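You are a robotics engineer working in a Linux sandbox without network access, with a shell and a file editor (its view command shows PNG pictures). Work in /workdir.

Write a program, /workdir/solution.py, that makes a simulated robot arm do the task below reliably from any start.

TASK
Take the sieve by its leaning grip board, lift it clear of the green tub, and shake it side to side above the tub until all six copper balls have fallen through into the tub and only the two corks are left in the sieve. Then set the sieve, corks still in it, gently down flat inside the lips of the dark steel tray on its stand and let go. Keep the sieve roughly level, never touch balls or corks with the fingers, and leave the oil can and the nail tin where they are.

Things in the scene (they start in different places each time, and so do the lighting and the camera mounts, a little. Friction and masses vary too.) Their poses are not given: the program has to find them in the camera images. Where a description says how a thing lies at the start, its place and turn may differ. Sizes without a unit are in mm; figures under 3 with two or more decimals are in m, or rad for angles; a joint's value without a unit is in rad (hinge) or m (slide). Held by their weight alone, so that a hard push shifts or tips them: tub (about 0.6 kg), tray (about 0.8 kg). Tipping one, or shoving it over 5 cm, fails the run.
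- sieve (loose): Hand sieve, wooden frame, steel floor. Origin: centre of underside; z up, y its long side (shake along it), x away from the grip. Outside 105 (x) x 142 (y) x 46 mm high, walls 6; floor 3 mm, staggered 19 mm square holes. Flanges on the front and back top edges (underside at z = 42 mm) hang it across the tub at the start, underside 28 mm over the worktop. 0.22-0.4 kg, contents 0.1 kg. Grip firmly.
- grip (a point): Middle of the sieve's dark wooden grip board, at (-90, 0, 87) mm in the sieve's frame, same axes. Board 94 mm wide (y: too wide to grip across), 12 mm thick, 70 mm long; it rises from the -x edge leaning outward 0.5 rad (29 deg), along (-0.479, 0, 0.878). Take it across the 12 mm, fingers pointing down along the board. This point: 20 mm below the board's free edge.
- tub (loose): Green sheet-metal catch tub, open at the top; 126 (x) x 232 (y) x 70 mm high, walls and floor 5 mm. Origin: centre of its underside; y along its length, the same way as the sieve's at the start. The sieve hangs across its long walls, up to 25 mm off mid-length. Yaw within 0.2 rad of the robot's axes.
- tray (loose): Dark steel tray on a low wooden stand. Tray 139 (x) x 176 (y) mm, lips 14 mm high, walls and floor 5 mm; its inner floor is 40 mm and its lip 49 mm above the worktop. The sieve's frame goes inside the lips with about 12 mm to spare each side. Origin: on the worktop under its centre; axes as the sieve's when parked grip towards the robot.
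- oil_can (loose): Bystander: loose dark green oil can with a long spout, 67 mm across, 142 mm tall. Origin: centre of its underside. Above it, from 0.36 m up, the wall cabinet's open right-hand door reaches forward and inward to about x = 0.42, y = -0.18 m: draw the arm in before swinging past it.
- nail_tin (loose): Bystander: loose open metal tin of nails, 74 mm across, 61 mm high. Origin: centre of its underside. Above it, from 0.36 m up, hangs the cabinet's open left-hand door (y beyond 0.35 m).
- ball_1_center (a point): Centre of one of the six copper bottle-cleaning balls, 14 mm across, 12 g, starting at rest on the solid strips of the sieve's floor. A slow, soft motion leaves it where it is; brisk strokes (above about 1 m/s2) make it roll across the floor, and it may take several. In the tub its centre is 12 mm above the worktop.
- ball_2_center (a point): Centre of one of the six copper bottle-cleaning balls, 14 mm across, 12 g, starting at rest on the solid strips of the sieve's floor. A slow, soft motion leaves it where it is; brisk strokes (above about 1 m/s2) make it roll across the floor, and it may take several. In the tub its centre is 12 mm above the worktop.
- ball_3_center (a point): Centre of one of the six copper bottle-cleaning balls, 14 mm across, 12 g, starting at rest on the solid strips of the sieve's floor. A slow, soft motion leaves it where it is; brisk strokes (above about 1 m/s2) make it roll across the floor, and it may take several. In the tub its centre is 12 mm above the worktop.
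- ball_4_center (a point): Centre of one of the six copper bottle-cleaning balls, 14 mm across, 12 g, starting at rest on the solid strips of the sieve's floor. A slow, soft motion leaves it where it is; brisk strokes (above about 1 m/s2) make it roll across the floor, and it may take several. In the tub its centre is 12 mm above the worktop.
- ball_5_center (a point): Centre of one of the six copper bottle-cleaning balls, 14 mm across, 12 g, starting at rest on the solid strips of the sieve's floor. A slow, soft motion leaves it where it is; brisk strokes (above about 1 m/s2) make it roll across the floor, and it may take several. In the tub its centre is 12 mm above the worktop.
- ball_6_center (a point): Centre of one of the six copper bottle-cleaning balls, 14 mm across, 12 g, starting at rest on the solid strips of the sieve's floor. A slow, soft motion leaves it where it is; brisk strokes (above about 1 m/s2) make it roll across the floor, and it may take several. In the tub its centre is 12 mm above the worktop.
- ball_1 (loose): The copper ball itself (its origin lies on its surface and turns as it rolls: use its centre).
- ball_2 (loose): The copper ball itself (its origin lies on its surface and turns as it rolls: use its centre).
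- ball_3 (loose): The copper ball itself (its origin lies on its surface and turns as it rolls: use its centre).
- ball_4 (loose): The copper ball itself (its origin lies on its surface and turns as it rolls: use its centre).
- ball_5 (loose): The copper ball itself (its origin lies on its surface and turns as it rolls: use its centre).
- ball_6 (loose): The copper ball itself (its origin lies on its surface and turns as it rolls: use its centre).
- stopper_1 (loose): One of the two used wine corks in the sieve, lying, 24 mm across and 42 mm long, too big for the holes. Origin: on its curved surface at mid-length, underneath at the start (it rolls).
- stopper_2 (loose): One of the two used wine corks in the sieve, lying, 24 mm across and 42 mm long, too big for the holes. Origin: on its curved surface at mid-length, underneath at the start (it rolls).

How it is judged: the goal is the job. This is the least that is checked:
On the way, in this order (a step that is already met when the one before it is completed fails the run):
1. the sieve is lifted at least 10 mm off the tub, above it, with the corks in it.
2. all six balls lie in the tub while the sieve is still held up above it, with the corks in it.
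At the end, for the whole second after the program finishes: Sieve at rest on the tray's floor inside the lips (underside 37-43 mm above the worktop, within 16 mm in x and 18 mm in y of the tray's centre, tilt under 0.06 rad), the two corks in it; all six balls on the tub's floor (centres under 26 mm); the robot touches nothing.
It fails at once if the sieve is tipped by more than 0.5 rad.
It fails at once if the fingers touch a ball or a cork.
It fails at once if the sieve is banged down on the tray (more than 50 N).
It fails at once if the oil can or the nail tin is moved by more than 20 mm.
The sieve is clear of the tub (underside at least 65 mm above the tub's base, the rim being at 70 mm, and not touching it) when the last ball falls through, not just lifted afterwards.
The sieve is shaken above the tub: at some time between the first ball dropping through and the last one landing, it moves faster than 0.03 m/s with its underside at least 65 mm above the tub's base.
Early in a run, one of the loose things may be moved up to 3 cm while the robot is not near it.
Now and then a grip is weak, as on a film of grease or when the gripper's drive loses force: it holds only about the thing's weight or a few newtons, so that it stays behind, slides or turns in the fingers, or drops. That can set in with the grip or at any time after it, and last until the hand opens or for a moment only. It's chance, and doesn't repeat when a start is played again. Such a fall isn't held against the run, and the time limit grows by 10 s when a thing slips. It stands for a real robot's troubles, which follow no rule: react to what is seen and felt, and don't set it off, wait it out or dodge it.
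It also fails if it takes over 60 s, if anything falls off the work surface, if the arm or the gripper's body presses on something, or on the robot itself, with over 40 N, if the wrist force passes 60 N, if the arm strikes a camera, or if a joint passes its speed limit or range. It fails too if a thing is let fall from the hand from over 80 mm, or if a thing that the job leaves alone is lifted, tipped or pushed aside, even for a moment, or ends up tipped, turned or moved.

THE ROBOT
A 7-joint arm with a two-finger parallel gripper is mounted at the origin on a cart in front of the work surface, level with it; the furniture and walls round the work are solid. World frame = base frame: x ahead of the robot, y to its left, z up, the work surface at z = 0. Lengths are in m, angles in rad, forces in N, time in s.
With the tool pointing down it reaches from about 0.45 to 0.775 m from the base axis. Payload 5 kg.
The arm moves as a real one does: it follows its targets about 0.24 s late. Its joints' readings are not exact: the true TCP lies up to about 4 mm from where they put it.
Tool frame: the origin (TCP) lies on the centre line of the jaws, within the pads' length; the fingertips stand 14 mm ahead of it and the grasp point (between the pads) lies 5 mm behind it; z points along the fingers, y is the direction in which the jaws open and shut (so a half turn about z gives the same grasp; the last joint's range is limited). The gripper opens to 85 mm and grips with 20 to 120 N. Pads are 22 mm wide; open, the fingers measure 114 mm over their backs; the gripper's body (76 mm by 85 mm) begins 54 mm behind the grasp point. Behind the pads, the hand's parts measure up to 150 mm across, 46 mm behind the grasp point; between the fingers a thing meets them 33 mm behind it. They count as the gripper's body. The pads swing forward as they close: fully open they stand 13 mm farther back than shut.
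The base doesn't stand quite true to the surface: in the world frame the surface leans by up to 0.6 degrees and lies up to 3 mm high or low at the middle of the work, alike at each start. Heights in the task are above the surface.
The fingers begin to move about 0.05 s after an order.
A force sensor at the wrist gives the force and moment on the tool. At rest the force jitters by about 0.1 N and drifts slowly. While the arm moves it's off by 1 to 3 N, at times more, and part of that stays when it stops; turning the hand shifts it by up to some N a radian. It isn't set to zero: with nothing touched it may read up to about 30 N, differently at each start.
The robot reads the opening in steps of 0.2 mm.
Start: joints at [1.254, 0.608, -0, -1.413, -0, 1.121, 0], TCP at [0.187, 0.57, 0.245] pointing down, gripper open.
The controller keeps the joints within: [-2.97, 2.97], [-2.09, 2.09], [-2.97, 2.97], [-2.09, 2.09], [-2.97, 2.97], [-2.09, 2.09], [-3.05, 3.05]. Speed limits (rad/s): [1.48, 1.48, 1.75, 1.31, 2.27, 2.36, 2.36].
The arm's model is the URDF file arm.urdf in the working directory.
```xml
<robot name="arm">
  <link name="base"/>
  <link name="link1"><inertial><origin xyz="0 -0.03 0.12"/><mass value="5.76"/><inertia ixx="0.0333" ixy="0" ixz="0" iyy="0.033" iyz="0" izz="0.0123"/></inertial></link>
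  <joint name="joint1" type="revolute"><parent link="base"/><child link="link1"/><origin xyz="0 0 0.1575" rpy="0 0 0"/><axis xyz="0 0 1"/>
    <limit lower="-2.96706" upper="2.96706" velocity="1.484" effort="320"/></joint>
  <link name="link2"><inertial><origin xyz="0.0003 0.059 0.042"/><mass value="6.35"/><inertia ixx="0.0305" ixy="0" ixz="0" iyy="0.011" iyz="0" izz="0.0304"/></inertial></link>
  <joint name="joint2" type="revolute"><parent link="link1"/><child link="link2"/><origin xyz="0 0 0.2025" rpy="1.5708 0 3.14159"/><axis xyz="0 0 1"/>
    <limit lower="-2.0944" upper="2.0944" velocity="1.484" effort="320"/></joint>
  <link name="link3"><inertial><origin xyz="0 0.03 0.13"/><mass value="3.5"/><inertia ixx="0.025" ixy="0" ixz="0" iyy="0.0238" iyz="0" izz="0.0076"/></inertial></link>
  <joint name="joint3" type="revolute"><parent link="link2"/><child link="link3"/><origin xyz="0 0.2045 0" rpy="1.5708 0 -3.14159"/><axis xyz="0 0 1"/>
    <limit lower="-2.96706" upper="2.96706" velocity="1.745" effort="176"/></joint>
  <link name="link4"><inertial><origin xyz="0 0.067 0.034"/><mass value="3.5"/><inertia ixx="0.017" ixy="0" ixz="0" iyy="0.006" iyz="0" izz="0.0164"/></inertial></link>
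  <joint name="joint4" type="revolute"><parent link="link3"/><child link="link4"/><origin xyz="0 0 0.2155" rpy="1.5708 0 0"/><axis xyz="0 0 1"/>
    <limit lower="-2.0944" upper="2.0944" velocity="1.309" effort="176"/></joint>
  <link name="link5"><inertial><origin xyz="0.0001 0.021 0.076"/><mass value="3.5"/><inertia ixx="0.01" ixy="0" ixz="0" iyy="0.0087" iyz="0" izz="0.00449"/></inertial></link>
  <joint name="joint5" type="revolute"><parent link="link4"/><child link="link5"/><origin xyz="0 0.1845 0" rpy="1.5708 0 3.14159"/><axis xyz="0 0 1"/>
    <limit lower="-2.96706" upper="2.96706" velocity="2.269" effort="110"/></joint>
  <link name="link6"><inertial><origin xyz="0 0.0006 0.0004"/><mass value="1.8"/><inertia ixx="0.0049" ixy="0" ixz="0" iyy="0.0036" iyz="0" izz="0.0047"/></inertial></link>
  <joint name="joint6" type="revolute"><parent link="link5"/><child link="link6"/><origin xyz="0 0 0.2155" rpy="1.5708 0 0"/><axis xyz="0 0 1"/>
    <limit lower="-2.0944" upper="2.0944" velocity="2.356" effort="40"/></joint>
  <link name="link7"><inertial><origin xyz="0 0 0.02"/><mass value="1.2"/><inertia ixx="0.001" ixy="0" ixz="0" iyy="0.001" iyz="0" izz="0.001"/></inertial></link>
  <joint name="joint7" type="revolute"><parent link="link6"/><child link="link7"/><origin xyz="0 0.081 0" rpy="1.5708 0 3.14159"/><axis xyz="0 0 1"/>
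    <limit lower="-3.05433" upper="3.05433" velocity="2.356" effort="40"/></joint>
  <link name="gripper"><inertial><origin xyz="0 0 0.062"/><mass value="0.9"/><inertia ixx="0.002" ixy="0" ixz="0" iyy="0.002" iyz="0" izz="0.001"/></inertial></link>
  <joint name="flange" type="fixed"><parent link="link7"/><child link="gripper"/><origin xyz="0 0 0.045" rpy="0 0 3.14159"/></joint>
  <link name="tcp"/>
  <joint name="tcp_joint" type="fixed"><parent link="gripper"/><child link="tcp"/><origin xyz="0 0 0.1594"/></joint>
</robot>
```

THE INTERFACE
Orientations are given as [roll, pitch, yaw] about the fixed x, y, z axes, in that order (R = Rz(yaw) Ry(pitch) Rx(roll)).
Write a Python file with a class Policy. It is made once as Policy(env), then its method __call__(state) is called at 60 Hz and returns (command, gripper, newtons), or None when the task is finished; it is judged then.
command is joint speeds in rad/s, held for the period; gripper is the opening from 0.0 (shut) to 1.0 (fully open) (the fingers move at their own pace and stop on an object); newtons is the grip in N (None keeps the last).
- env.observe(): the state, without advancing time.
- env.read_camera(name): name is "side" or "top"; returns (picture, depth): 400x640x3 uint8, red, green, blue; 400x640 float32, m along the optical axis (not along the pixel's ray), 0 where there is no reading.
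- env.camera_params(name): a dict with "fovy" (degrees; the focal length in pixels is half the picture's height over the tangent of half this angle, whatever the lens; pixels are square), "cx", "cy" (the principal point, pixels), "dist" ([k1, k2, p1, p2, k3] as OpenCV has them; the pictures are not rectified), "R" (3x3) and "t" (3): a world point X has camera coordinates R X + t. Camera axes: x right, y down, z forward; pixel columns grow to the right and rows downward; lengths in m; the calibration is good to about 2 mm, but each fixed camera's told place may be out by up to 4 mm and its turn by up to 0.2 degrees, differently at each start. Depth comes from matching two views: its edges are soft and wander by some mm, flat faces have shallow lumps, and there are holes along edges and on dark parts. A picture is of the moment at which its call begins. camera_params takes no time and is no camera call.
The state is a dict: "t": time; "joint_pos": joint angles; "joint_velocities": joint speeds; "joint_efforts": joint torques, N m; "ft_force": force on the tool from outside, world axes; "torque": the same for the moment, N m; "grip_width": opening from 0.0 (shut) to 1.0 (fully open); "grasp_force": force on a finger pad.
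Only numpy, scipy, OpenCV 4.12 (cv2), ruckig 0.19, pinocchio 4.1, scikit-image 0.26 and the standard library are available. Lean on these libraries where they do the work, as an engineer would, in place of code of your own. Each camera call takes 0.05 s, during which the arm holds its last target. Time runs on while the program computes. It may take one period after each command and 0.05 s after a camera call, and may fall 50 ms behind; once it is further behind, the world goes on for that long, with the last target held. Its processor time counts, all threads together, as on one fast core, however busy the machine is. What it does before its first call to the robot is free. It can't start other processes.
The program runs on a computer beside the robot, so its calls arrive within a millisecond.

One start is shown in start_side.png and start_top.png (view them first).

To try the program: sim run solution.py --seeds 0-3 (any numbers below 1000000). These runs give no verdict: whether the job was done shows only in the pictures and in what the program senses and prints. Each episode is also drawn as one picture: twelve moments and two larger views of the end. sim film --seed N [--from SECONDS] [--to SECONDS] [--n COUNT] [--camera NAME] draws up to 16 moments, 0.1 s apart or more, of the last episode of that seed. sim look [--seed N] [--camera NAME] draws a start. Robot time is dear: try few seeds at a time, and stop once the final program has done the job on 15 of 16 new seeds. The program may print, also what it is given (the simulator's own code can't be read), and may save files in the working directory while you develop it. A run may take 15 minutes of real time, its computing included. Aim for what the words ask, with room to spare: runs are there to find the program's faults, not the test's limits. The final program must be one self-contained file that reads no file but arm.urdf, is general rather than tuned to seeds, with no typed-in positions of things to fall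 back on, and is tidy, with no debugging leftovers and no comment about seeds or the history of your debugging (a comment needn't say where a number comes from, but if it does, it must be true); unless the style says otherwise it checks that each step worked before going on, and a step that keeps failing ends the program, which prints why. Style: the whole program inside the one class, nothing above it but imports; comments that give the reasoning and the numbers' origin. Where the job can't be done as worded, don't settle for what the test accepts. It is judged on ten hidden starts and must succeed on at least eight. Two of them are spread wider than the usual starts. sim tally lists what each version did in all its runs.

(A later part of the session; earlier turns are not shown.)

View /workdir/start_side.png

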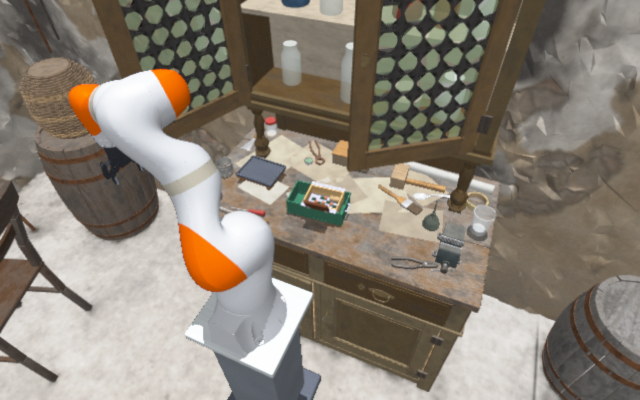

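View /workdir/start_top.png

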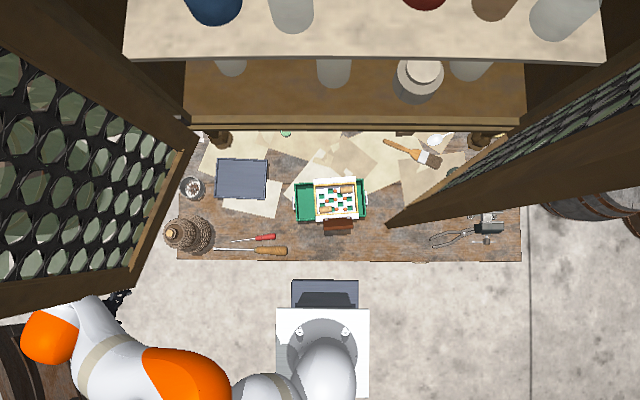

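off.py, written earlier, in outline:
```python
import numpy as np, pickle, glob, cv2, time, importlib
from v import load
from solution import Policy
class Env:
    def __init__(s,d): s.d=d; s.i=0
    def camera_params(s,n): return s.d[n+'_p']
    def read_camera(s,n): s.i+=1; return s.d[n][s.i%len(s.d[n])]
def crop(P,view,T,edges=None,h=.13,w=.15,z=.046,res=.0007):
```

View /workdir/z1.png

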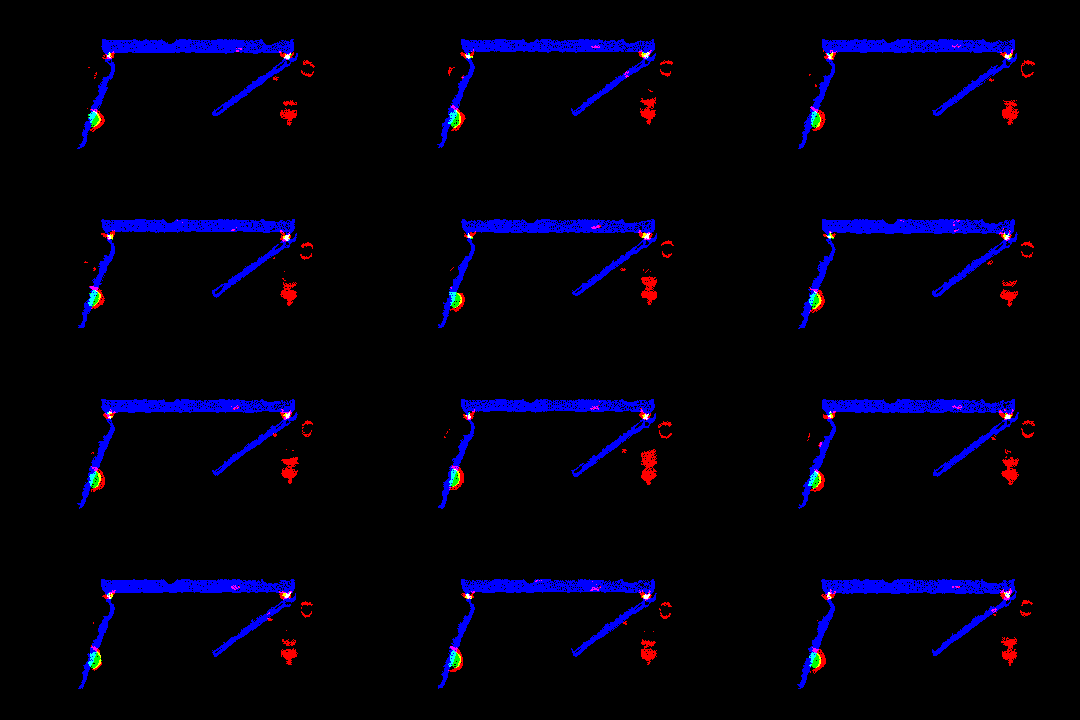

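```bash
cd /workdir; cat > off3.py <<'E'
from off import *
np.set_printoptions(linewidth=220,suppress=True,precision=2)
D=load()
for i,d in enumerate(D):
    P=Policy(Env(d)); P.target=d['st']['joint_pos']; P.sifted=False
    v=P.look(); w=P.look('side'); P.tub,m=P.find_tub(v); P.tray,_=P.find_tray(v); sv,_=P.find_hanging_sieve(v,P.tub); P.map_room([v,w])
    print(i,P.tub[:2,3],'%.2f'%P.yaw(P.tub),P.tray[:2,3],'%.2f'%P.yaw(P.tray))
    far=P.pose(5,5); tub,tray=P.tub,P.tray; P.tub=P.tray=far
    for deg in (-90,-80,-70,-60,0,60,80):
        hold,ready=min((P.grasp(np.radians(deg),f) for f in (1,-1)),key=lambda g: abs(P.solve((sv@g[0])[None],0.)[0,6]))
        s='   %4d'%deg
        for T in (sv,P.level(tub,.09),P.level(tray,.09),P.level(tray,.04)):
            sw=np.linspace(-1.4,1.4,29); q=P.solve(np.tile(T@hold,(29,1,1)),sw)
            c=P.clearance(q); ok=(abs(q[:,[0,1,2,4,5,6]])<P.q_max[[0,1,2,4,5,6]]-.03).all(1); k=np.argmax(np.where(ok,np.minimum(c,.04),-1)-.001*abs(sw))
            s+=' | q4 %.2f q6 %.2f clr %3.0f sw %4.1f %s'%(q[k,3],q[k,5],c[k]*1e3,sw[k],' ' if ok[k] and q[k,3]>-2.07 and c[k]>.01 else 'X')
        if i in(0,1,2,4,5,7,10,11,12,15,16,20,21): print(s)
E
python3 off3.py
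```

```text
0 [0.59 0.  ] 0.18 [0.55 0.25] -0.04
    -90 | q4 -1.22 q6 1.75 clr   5 sw -0.4 X | q4 -1.27 q6 1.61 clr  50 sw -1.0   | q4 -1.88 q6 1.67 clr  42 sw  0.1   | q4 -1.81 q6 1.66 clr  28 sw  0.1  
    -80 | q4 -1.35 q6 1.44 clr  38 sw -0.8   | q4 -1.38 q6 1.46 clr  43 sw -0.9   | q4 -1.99 q6 1.51 clr  58 sw  0.1   | q4 -1.93 q6 1.50 clr  44 sw  0.1  
    -70 | q4 -1.48 q6 1.24 clr  45 sw -0.8   | q4 -1.50 q6 1.43 clr   8 sw -0.4 X | q4 -2.08 q6 1.25 clr  62 sw  0.0 X | q4 -2.04 q6 1.25 clr  47 sw  0.0  
    -60 | q4 -1.61 q6 1.09 clr  28 sw -0.6   | q4 -1.61 q6 1.45 clr -28 sw  0.0 X | q4 -2.16 q6 1.06 clr  65 sw  0.0 X | q4 -2.13 q6 1.08 clr  75 sw  0.0 X
      0 | q4 -2.22 q6 0.13 clr  62 sw  0.0 X | q4 -2.19 q6 0.18 clr  59 sw  0.0 X | q4 -2.07 q6 0.34 clr  88 sw  0.1 X | q4 -2.08 q6 0.34 clr  74 sw  0.0 X
     60 | q4 -1.91 q6 1.19 clr  58 sw  0.0   | q4 -1.95 q6 1.21 clr  66 sw  0.0   | q4 -1.25 q6 1.70 clr -62 sw  0.0 X | q4 -1.23 q6 1.66 clr -62 sw  0.0 X
     80 | q4 -1.67 q6 1.54 clr  -7 sw  0.0 X | q4 -1.75 q6 1.55 clr  23 sw  0.0   | q4 -0.97 q6 1.84 clr -32 sw  1.1 X | q4 -0.91 q6 1.95 clr -46 sw  0.3 X
1 [0.61 0.19] -0.16 [ 0.5  -0.14] -0.18
    -90 | q4 -1.71 q6 1.73 clr  16 sw  0.2   | q4 -1.79 q6 1.82 clr  46 sw  0.3   | q4 -1.55 q6 1.42 clr  20 sw -1.4   | q4 -1.49 q6 1.83 clr  11 sw  0.0  
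    -80 | q4 -1.84 q6 1.65 clr  54 sw  0.3   | q4 -1.90 q6 1.58 clr  43 sw  0.2   | q4 -1.65 q6 1.70 clr  54 sw  0.0   | q4 -1.60 q6 1.28 clr  38 sw -1.4  
    -70 | q4 -1.95 q6 1.40 clr  53 sw  0.2   | q4 -2.00 q6 1.23 clr  30 sw  0.0   | q4 -1.76 q6 1.54 clr  96 sw  0.0   | q4 -1.72 q6 1.49 clr  71 sw  0.0  
    -60 | q4 -2.04 q6 1.06 clr  50 sw  0.0   | q4 -2.08 q6 1.94 clr  32 sw  1.1 X | q4 -1.86 q6 1.37 clr  98 sw  0.0   | q4 -1.84 q6 1.32 clr  76 sw  0.0  
      0 | q4 -1.97 q6 0.35 clr  62 sw  0.0   | q4 -1.97 q6 0.43 clr 111 sw  0.0   | q4 -2.37 q6 0.09 clr  56 sw  0.0 X | q4 -2.39 q6 0.15 clr  67 sw  0.0 X
     60 | q4 -1.05 q6 2.02 clr -27 sw -0.7 X | q4 -1.11 q6 1.74 clr -52 sw  0.0 X | q4 -2.04 q6 1.25 clr 126 sw  0.0   | q4 -2.01 q6 1.21 clr  76 sw  0.0  
     80 | q4 -0.67 q6 1.96 clr -71 sw  1.2 X | q4 -0.79 q6 2.04 clr -65 sw  0.3 X | q4 -1.84 q6 1.58 clr 112 sw  0.0   | q4 -1.79 q6 1.54 clr  66 sw  0.0  
2 [ 0.61 -0.09] 0.03 [0.59 0.16] -0.14
    -90 | q4 -1.08 q6 1.93 clr  -4 sw -0.1 X | q4 -1.18 q6 1.62 clr   9 sw -1.2 X | q4 -1.81 q6 2.01 clr  48 sw  0.5   | q4 -1.75 q6 1.91 clr  28 sw  0.4  
    -80 | q4 -1.22 q6 1.52 clr  24 sw -0.8   | q4 -1.30 q6 1.63 clr  44 sw -0.4   | q4 -1.92 q6 1.77 clr  47 sw  0.4   | q4 -1.87 q6 1.76 clr  41 sw  0.4  
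    -70 | q4 -1.36 q6 1.52 clr  43 sw -0.2   | q4 -1.42 q6 1.59 clr  31 sw -0.1   | q4 -2.02 q6 1.26 clr  18 sw  0.0   | q4 -1.98 q6 1.52 clr  46 sw  0.3  
    -60 | q4 -1.50 q6 1.32 clr  52 sw -0.2   | q4 -1.54 q6 1.47 clr   9 sw  0.0 X | q4 -2.10 q6 0.35 clr  18 sw -1.4 X | q4 -2.07 q6 1.17 clr  40 sw  0.1 X
      0 | q4 -2.14 q6 0.14 clr  -3 sw  0.0 X | q4 -2.13 q6 0.20 clr   5 sw  0.0 X | q4 -2.07 q6 0.36 clr 124 sw  0.0 X | q4 -2.09 q6 0.30 clr  74 sw  0.0 X
     60 | q4 -1.88 q6 1.17 clr  64 sw  0.0   | q4 -1.90 q6 1.20 clr 126 sw  0.0   | q4 -1.30 q6 2.03 clr -45 sw -0.7 X | q4 -1.27 q6 1.76 clr -44 sw -0.3 X
     80 | q4 -1.65 q6 1.52 clr  54 sw  0.0   | q4 -1.70 q6 1.55 clr  93 sw  0.0   | q4 -1.02 q6 2.02 clr -40 sw  0.0 X | q4 -0.96 q6 2.03 clr -55 sw -0.1 X
3 [0.58 0.18] -0.20 [ 0.52 -0.09] 0.09
4 [0.51 0.03] -0.09 [0.55 0.29] -0.18
    -90 | q4 -1.73 q6 1.53 clr  16 sw -0.2   | q4 -1.81 q6 1.50 clr  42 sw -0.3   | q4 -1.99 q6 1.55 clr  63 sw  0.0   | q4 -1.92 q6 1.56 clr  28 sw  0.0  
    -80 | q4 -1.85 q6 1.29 clr  50 sw -0.3   | q4 -1.91 q6 1.40 clr  47 sw -0.2   | q4 -2.09 q6 1.38 clr  71 sw  0.0 X | q4 -2.04 q6 1.40 clr  65 sw  0.0  
    -70 | q4 -1.96 q6 1.18 clr  51 sw -0.2   | q4 -2.01 q6 1.38 clr  42 sw  0.0   | q4 -2.18 q6 1.20 clr  76 sw  0.0 X | q4 -2.13 q6 1.23 clr  73 sw  0.0 X
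    -60 | q4 -2.07 q6 1.09 clr  51 sw -0.1 X | q4 -2.11 q6 1.22 clr  28 sw  0.0 X | q4 -2.24 q6 0.99 clr  75 sw  0.0 X | q4 -2.21 q6 1.05 clr  75 sw  0.0 X
      0 | q4 -2.40 q6 0.21 clr  62 sw  0.0 X | q4 -2.39 q6 0.14 clr  69 sw  0.0 X | q4 -1.92 q6 0.57 clr  22 sw  0.0   | q4 -1.93 q6 0.50 clr  10 sw  0.0 X
     60 | q4 -1.78 q6 1.35 clr -24 sw  0.0 X | q4 -1.83 q6 1.76 clr -13 sw -0.5 X | q4 -0.90 q6 1.83 clr -54 sw  1.4 X | q4 -0.87 q6 1.81 clr -26 sw  1.4 X
     80 | q4 -1.54 q6 1.38 clr -62 sw  0.8 X | q4 -1.62 q6 1.85 clr -45 sw -0.2 X | q4 -0.50 q6 2.32 clr -66 sw  0.0 X | q4 -0.39 q6 2.32 clr -66 sw  0.0 X
5 [0.56 0.26] -0.17 [ 0.51 -0.11] -0.13
    -90 | q4 -1.88 q6 1.56 clr  16 sw  0.0   | q4 -1.96 q6 1.55 clr  43 sw  0.0   | q4 -1.57 q6 1.39 clr  23 sw -1.3   | q4 -1.51 q6 1.81 clr  17 sw  0.0  
    -80 | q4 -1.99 q6 1.40 clr  54 sw  0.0   | q4 -2.07 q6 1.38 clr  65 sw  0.0   | q4 -1.68 q6 1.68 clr  54 sw  0.0   | q4 -1.63 q6 1.23 clr  38 sw -1.2  
    -70 | q4 -2.10 q6 1.23 clr  61 sw  0.0 X | q4 -2.16 q6 1.21 clr  93 sw  0.0 X | q4 -1.78 q6 1.52 clr  84 sw  0.0   | q4 -1.75 q6 1.48 clr  73 sw  0.0  
    -60 | q4 -2.17 q6 1.05 clr  64 sw  0.0 X | q4 -2.23 q6 1.01 clr 104 sw  0.0 X | q4 -1.89 q6 1.35 clr  76 sw  0.0   | q4 -1.86 q6 1.30 clr  76 sw  0.0  
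      0 | q4 -1.92 q6 0.48 clr  14 sw  0.0   | q4 -1.96 q6 0.53 clr  45 sw  0.0   | q4 -2.37 q6 0.07 clr  65 sw  0.0 X | q4 -2.39 q6 0.14 clr  74 sw  0.0 X
     60 | q4 -0.85 q6 1.79 clr -32 sw  1.4 X | q4 -1.00 q6 1.75 clr -55 sw  1.4 X | q4 -2.01 q6 1.26 clr 114 sw  0.0   | q4 -1.99 q6 1.22 clr  76 sw  0.0  
     80 | q4 -0.32 q6 2.32 clr -71 sw  0.0 X | q4 -0.64 q6 2.25 clr -66 sw  0.0 X | q4 -1.81 q6 1.59 clr  85 sw  0.0   | q4 -1.76 q6 1.56 clr  66 sw  0.0  
6 [0.56 0.08] -0.05 [ 0.55 -0.16] -0.07
7 [ 0.61 -0.11] 0.11 [0.53 0.25] 0.17
    -90 | q4 -0.91 q6 2.04 clr -82 sw -0.1 X | q4 -1.02 q6 2.05 clr -62 sw -0.1 X | q4 -1.76 q6 1.81 clr  52 sw  0.2   | q4 -1.69 q6 1.79 clr  28 sw  0.2  
    -80 | q4 -1.06 q6 1.90 clr -77 sw  0.0 X | q4 -1.14 q6 1.92 clr -19 sw  0.0 X | q4 -1.87 q6 1.57 clr  45 sw  0.1   | q4 -1.81 q6 1.64 clr  54 sw  0.2  
    -70 | q4 -1.21 q6 1.71 clr -30 sw  0.0 X | q4 -1.27 q6 1.66 clr  28 sw -0.2   | q4 -1.97 q6 1.32 clr  42 sw  0.0   | q4 -1.93 q6 1.39 clr  47 sw  0.1  
    -60 | q4 -1.36 q6 1.52 clr  17 sw  0.0   | q4 -1.40 q6 1.56 clr   9 sw  0.0 X | q4 -2.06 q6 1.15 clr  36 sw  0.0   | q4 -2.03 q6 1.13 clr  54 sw  0.0  
      0 | q4 -2.10 q6 0.22 clr -36 sw  0.0 X | q4 -2.09 q6 0.28 clr -33 sw  0.0 X | q4 -2.18 q6 0.25 clr 118 sw  0.0 X | q4 -2.20 q6 0.21 clr  74 sw  0.0 X
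     60 | q4 -1.96 q6 1.12 clr  64 sw  0.0   | q4 -1.99 q6 1.14 clr 126 sw  0.0   | q4 -1.52 q6 1.53 clr -52 sw  0.0 X | q4 -1.50 q6 1.49 clr -52 sw  0.0 X
     80 | q4 -1.73 q6 1.47 clr  54 sw  0.0   | q4 -1.79 q6 1.49 clr 116 sw  0.0   | q4 -1.28 q6 1.88 clr -55 sw  0.0 X | q4 -1.23 q6 1.85 clr -55 sw  0.0 X
8 [0.55 0.23] 0.11 [ 0.49 -0.05] -0.05
9 [ 0.59 -0.02] -0.11 [0.53 0.28] 0.13
10 [0.5  0.13] -0.14 [ 0.5  -0.12] 0.13
    -90 | q4 -1.94 q6 1.91 clr  16 sw  0.4   | q4 -2.02 q6 1.12 clr  43 sw -0.6   | q4 -1.32 q6 1.76 clr -13 sw -1.4 X | q4 -1.25 q6 2.01 clr -21 sw  0.0 X
    -80 | q4 -2.06 q6 1.77 clr  40 sw  0.4   | q4 -2.13 q6 1.10 clr  44 sw -0.4 X | q4 -1.42 q6 1.88 clr  16 sw  0.0   | q4 -1.37 q6 1.62 clr -14 sw -1.4 X
    -70 | q4 -2.17 q6 1.54 clr  50 sw  0.3 X | q4 -2.23 q6 1.28 clr  51 sw  0.0 X | q4 -1.52 q6 1.72 clr  50 sw  0.0   | q4 -1.49 q6 1.67 clr  16 sw  0.0  
    -60 | q4 -2.28 q6 1.11 clr  58 sw  0.0 X | q4 -2.32 q6 1.11 clr  56 sw  0.0 X | q4 -1.64 q6 1.55 clr  88 sw  0.0   | q4 -1.61 q6 1.50 clr  57 sw  0.0  
      0 | q4 -2.30 q6 0.32 clr  62 sw  0.0 X | q4 -2.32 q6 0.34 clr 100 sw  0.0 X | q4 -2.34 q6 0.32 clr  48 sw  0.0 X | q4 -2.36 q6 0.29 clr  60 sw  0.0 X
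     60 | q4 -1.50 q6 1.54 clr -82 sw  0.0 X | q4 -1.59 q6 1.58 clr -82 sw  0.0 X | q4 -2.31 q6 1.12 clr 106 sw  0.0 X | q4 -2.27 q6 1.12 clr  76 sw  0.0 X
     80 | q4 -1.24 q6 1.99 clr -57 sw -0.2 X | q4 -1.36 q6 1.91 clr -72 sw  0.0 X | q4 -2.12 q6 1.45 clr 116 sw  0.0 X | q4 -2.06 q6 1.43 clr  66 sw  0.0  
11 [0.57 0.16] -0.19 [ 0.45 -0.14] -0.15
    -90 | q4 -1.83 q6 1.91 clr  16 sw  0.4   | q4 -1.92 q6 2.00 clr  55 sw  0.5   | q4 -1.65 q6 1.84 clr  42 sw  0.0   | q4 -1.59 q6 1.81 clr  28 sw  0.0  
    -80 | q4 -1.95 q6 1.76 clr  45 sw  0.4   | q4 -2.02 q6 1.68 clr  43 sw  0.3   | q4 -1.75 q6 1.69 clr  79 sw  0.0   | q4 -1.70 q6 1.65 clr  60 sw  0.0  
    -70 | q4 -2.06 q6 1.52 clr  51 sw  0.3   | q4 -2.12 q6 1.25 clr  33 sw  0.0 X | q4 -1.85 q6 1.54 clr 120 sw  0.0   | q4 -1.81 q6 1.49 clr  73 sw  0.0  
    -60 | q4 -2.16 q6 1.09 clr  47 sw  0.0 X | q4 -2.20 q6 0.14 clr  42 sw -1.2 X | q4 -1.95 q6 1.38 clr 115 sw  0.0   | q4 -1.92 q6 1.32 clr  76 sw  0.0  
      0 | q4 -2.13 q6 0.33 clr  62 sw  0.0 X | q4 -2.11 q6 0.40 clr 124 sw  0.0 X | q4 -2.51 q6 0.04 clr  26 sw -0.1 X | q4 -2.53 q6 0.23 clr  25 sw  0.0 X
     60 | q4 -1.29 q6 1.62 clr -53 sw  0.0 X | q4 -1.30 q6 1.69 clr -50 sw  0.0 X | q4 -2.21 q6 1.21 clr 126 sw  0.0 X | q4 -2.18 q6 1.17 clr  76 sw  0.0 X
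     80 | q4 -0.98 q6 2.04 clr -54 sw -0.1 X | q4 -1.04 q6 2.05 clr -42 sw  0.0 X | q4 -2.01 q6 1.52 clr 106 sw  0.0   | q4 -1.96 q6 1.48 clr  66 sw  0.0  
12 [ 0.55 -0.04] -0.13 [0.55 0.3 ] -0.16
    -90 | q4 -1.52 q6 1.71 clr  16 sw -0.1   | q4 -1.64 q6 1.64 clr  48 sw -0.2   | q4 -1.99 q6 1.55 clr  66 sw  0.0   | q4 -1.92 q6 1.56 clr  28 sw  0.0  
    -80 | q4 -1.64 q6 1.53 clr  47 sw -0.1   | q4 -1.75 q6 1.54 clr  49 sw -0.1   | q4 -2.09 q6 1.38 clr  66 sw  0.0 X | q4 -2.04 q6 1.40 clr  66 sw  0.0  
    -70 | q4 -1.76 q6 1.36 clr  61 sw -0.1   | q4 -1.85 q6 1.44 clr  43 sw  0.0   | q4 -2.18 q6 1.20 clr  71 sw  0.0 X | q4 -2.14 q6 1.23 clr  71 sw  0.0 X
    -60 | q4 -1.87 q6 1.25 clr  52 sw  0.0   | q4 -1.95 q6 1.27 clr  35 sw  0.0   | q4 -2.24 q6 1.00 clr  71 sw  0.0 X | q4 -2.21 q6 1.05 clr  71 sw  0.0 X
      0 | q4 -2.33 q6 0.18 clr  62 sw -0.1 X | q4 -2.31 q6 0.08 clr  76 sw  0.0 X | q4 -1.92 q6 0.57 clr  26 sw  0.0   | q4 -1.94 q6 0.49 clr  16 sw  0.0  
     60 | q4 -1.83 q6 1.28 clr  64 sw  0.0   | q4 -1.83 q6 1.36 clr  43 sw  0.0   | q4 -0.92 q6 1.82 clr -53 sw  1.4 X | q4 -0.89 q6 1.78 clr -31 sw  1.3 X
     80 | q4 -1.59 q6 1.62 clr  40 sw  0.0   | q4 -1.61 q6 1.52 clr  32 sw  0.3   | q4 -0.53 q6 2.31 clr -57 sw  0.0 X | q4 -0.42 q6 2.31 clr -60 sw  0.0 X
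13 [ 0.59 -0.07] -0.10 [0.6  0.18] -0.20
14 [0.58 0.01] -0.18 [0.59 0.28] -0.09
15 [0.6  0.25] -0.05 [ 0.55 -0.19] 0.04
    -90 | q4 -1.68 q6 1.66 clr  16 sw  0.1   | q4 -1.76 q6 1.74 clr  62 sw  0.2   | q4 -1.06 q6 2.04 clr -49 sw -0.2 X | q4 -0.99 q6 2.03 clr -67 sw -0.2 X
    -80 | q4 -1.81 q6 1.58 clr  53 sw  0.2   | q4 -1.87 q6 1.50 clr  49 sw  0.1   | q4 -1.18 q6 2.04 clr -17 sw  0.2 X | q4 -1.13 q6 1.92 clr -58 sw  0.0 X
    -70 | q4 -1.92 q6 1.33 clr  51 sw  0.1   | q4 -1.97 q6 1.24 clr  55 sw  0.0   | q4 -1.30 q6 1.78 clr  24 sw  0.0   | q4 -1.27 q6 1.74 clr -25 sw  0.0 X
    -60 | q4 -2.02 q6 1.07 clr  59 sw  0.0   | q4 -2.05 q6 1.05 clr  63 sw  0.0   | q4 -1.43 q6 1.60 clr  67 sw  0.0   | q4 -1.41 q6 1.56 clr  20 sw  0.0  
      0 | q4 -2.00 q6 0.32 clr  62 sw  0.0   | q4 -1.96 q6 0.42 clr  80 sw  0.0   | q4 -2.16 q6 0.26 clr -12 sw -0.1 X | q4 -2.18 q6 0.27 clr   8 sw  0.0 X
     60 | q4 -1.12 q6 1.48 clr -33 sw  1.2 X | q4 -1.11 q6 1.57 clr -59 sw  1.4 X | q4 -2.14 q6 1.11 clr 106 sw  0.0 X | q4 -2.11 q6 1.10 clr  76 sw  0.0 X
     80 | q4 -0.76 q6 1.89 clr -40 sw  1.3 X | q4 -0.78 q6 1.92 clr -30 sw  1.4 X | q4 -1.95 q6 1.46 clr 116 sw  0.0   | q4 -1.90 q6 1.44 clr  66 sw  0.0  
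16 [ 0.54 -0.14] -0.07 [0.56 0.23] 0.14
    -90 | q4 -1.24 q6 1.94 clr -29 sw  0.0 X | q4 -1.38 q6 1.55 clr  -8 sw -1.4 X | q4 -1.67 q6 1.91 clr  50 sw  0.3   | q4 -1.60 q6 1.88 clr  28 sw  0.3  
    -80 | q4 -1.37 q6 1.45 clr -22 sw -1.2 X | q4 -1.48 q6 1.67 clr  24 sw -0.2   | q4 -1.78 q6 1.67 clr  41 sw  0.2   | q4 -1.73 q6 1.73 clr  52 sw  0.3  
    -70 | q4 -1.50 q6 1.54 clr  15 sw -0.1   | q4 -1.59 q6 1.61 clr  64 sw  0.0   | q4 -1.88 q6 1.51 clr  27 sw  0.2   | q4 -1.84 q6 1.49 clr  48 sw  0.2  
    -60 | q4 -1.63 q6 1.41 clr  58 sw  0.0   | q4 -1.71 q6 1.44 clr  79 sw  0.0   | q4 -1.98 q6 1.16 clr  12 sw  0.0   | q4 -1.95 q6 1.23 clr  44 sw  0.1  
      0 | q4 -2.28 q6 0.19 clr  29 sw  0.0 X | q4 -2.28 q6 0.17 clr  24 sw  0.0 X | q4 -2.13 q6 0.24 clr 124 sw  0.0 X | q4 -2.15 q6 0.18 clr  74 sw  0.0 X
     60 | q4 -2.03 q6 1.16 clr  64 sw  0.0   | q4 -2.05 q6 1.20 clr 126 sw  0.0   | q4 -1.49 q6 1.52 clr -62 sw  0.0 X | q4 -1.47 q6 1.47 clr -62 sw  0.0 X
     80 | q4 -1.80 q6 1.49 clr  54 sw  0.0   | q4 -1.85 q6 1.54 clr 115 sw  0.0   | q4 -1.25 q6 1.87 clr -62 sw  0.0 X | q4 -1.20 q6 1.84 clr -62 sw  0.0 X
17 [0.59 0.18] -0.18 [ 0.51 -0.11] -0.07
18 [ 0.56 -0.1 ] -0.17 [0.54 0.26] 0.03
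19 [ 0.52 -0.07] -0.18 [0.59 0.17] 0.03
20 [0.52 0.21] -0.17 [ 0.57 -0.08] -0.16
    -90 | q4 -1.96 q6 1.74 clr  16 sw  0.2   | q4 -2.05 q6 1.75 clr  47 sw  0.2   | q4 -1.53 q6 1.69 clr  44 sw -0.2   | q4 -1.47 q6 1.73 clr  28 sw -0.1  
    -80 | q4 -2.08 q6 1.68 clr  54 sw  0.3 X | q4 -2.16 q6 1.50 clr  57 sw  0.1 X | q4 -1.64 q6 1.58 clr  49 sw -0.1   | q4 -1.59 q6 1.55 clr  43 sw -0.1  
    -70 | q4 -2.19 q6 1.36 clr  40 sw  0.1 X | q4 -2.26 q6 1.25 clr  75 sw  0.0 X | q4 -1.75 q6 1.47 clr  46 sw  0.0   | q4 -1.71 q6 1.37 clr  57 sw -0.1  
    -60 | q4 -2.29 q6 1.11 clr  59 sw  0.0 X | q4 -2.33 q6 1.07 clr  86 sw  0.0 X | q4 -1.85 q6 1.30 clr  34 sw  0.0   | q4 -1.82 q6 1.26 clr  46 sw  0.0  
      0 | q4 -2.20 q6 0.37 clr  62 sw  0.0 X | q4 -2.16 q6 0.46 clr 113 sw  0.0 X | q4 -2.24 q6 0.11 clr  64 sw  0.1 X | q4 -2.26 q6 0.07 clr  64 sw  0.0 X
     60 | q4 -1.34 q6 1.64 clr -62 sw  0.0 X | q4 -1.32 q6 1.72 clr -62 sw  0.0 X | q4 -1.80 q6 1.34 clr  85 sw  0.0   | q4 -1.78 q6 1.30 clr  76 sw  0.0  
     80 | q4 -1.05 q6 1.90 clr -62 sw  0.4 X | q4 -1.07 q6 1.98 clr -62 sw  0.3 X | q4 -1.58 q6 1.68 clr  85 sw  0.0   | q4 -1.54 q6 1.65 clr  66 sw  0.0  
21 [ 0.51 -0.11] 0.01 [0.48 0.21] 0.20
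    -90 | q4 -1.37 q6 1.89 clr   8 sw  0.0 X | q4 -1.44 q6 1.57 clr   9 sw -1.4 X | q4 -1.83 q6 1.98 clr  51 sw  0.4   | q4 -1.77 q6 1.88 clr  28 sw  0.3  
    -80 | q4 -1.49 q6 1.42 clr  16 sw -0.8   | q4 -1.54 q6 1.48 clr  38 sw -0.7   | q4 -1.93 q6 1.76 clr  43 sw  0.3   | q4 -1.88 q6 1.81 clr  50 sw  0.4  
    -70 | q4 -1.61 q6 1.55 clr  46 sw  0.0   | q4 -1.65 q6 1.61 clr  76 sw  0.0   | q4 -2.04 q6 1.69 clr  23 sw  0.4   | q4 -2.00 q6 1.58 clr  52 sw  0.3  
    -60 | q4 -1.74 q6 1.37 clr  64 sw  0.0   | q4 -1.76 q6 1.45 clr  79 sw  0.0   | q4 -2.13 q6 0.61 clr  17 sw -1.4 X | q4 -2.10 q6 1.16 clr  42 sw  0.0 X
      0 | q4 -2.38 q6 0.22 clr  62 sw  0.0 X | q4 -2.36 q6 0.19 clr  56 sw  0.0 X | q4 -2.35 q6 0.11 clr  87 sw  0.1 X | q4 -2.37 q6 0.19 clr  74 sw  0.0 X
     60 | q4 -2.10 q6 1.16 clr  64 sw  0.0 X | q4 -2.14 q6 1.19 clr 126 sw  0.0 X | q4 -1.75 q6 1.11 clr -24 sw  1.2 X | q4 -1.73 q6 1.07 clr  -6 sw  1.1 X
     80 | q4 -1.87 q6 1.49 clr  54 sw  0.0   | q4 -1.95 q6 1.51 clr  94 sw  0.0   | q4 -1.53 q6 1.78 clr -37 sw  0.0 X | q4 -1.48 q6 1.74 clr -52 sw  0.0 X
22 [ 0.61 -0.01] 0.06 [0.59 0.23] 0.14
23 [0.57 0.17] -0.16 [ 0.52 -0.09] -0.11
24 [0.51 0.02] 0.01 [0.57 0.3 ] -0.17
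25 [0.53 0.15] -0.05 [ 0.46 -0.14] 0.11
```

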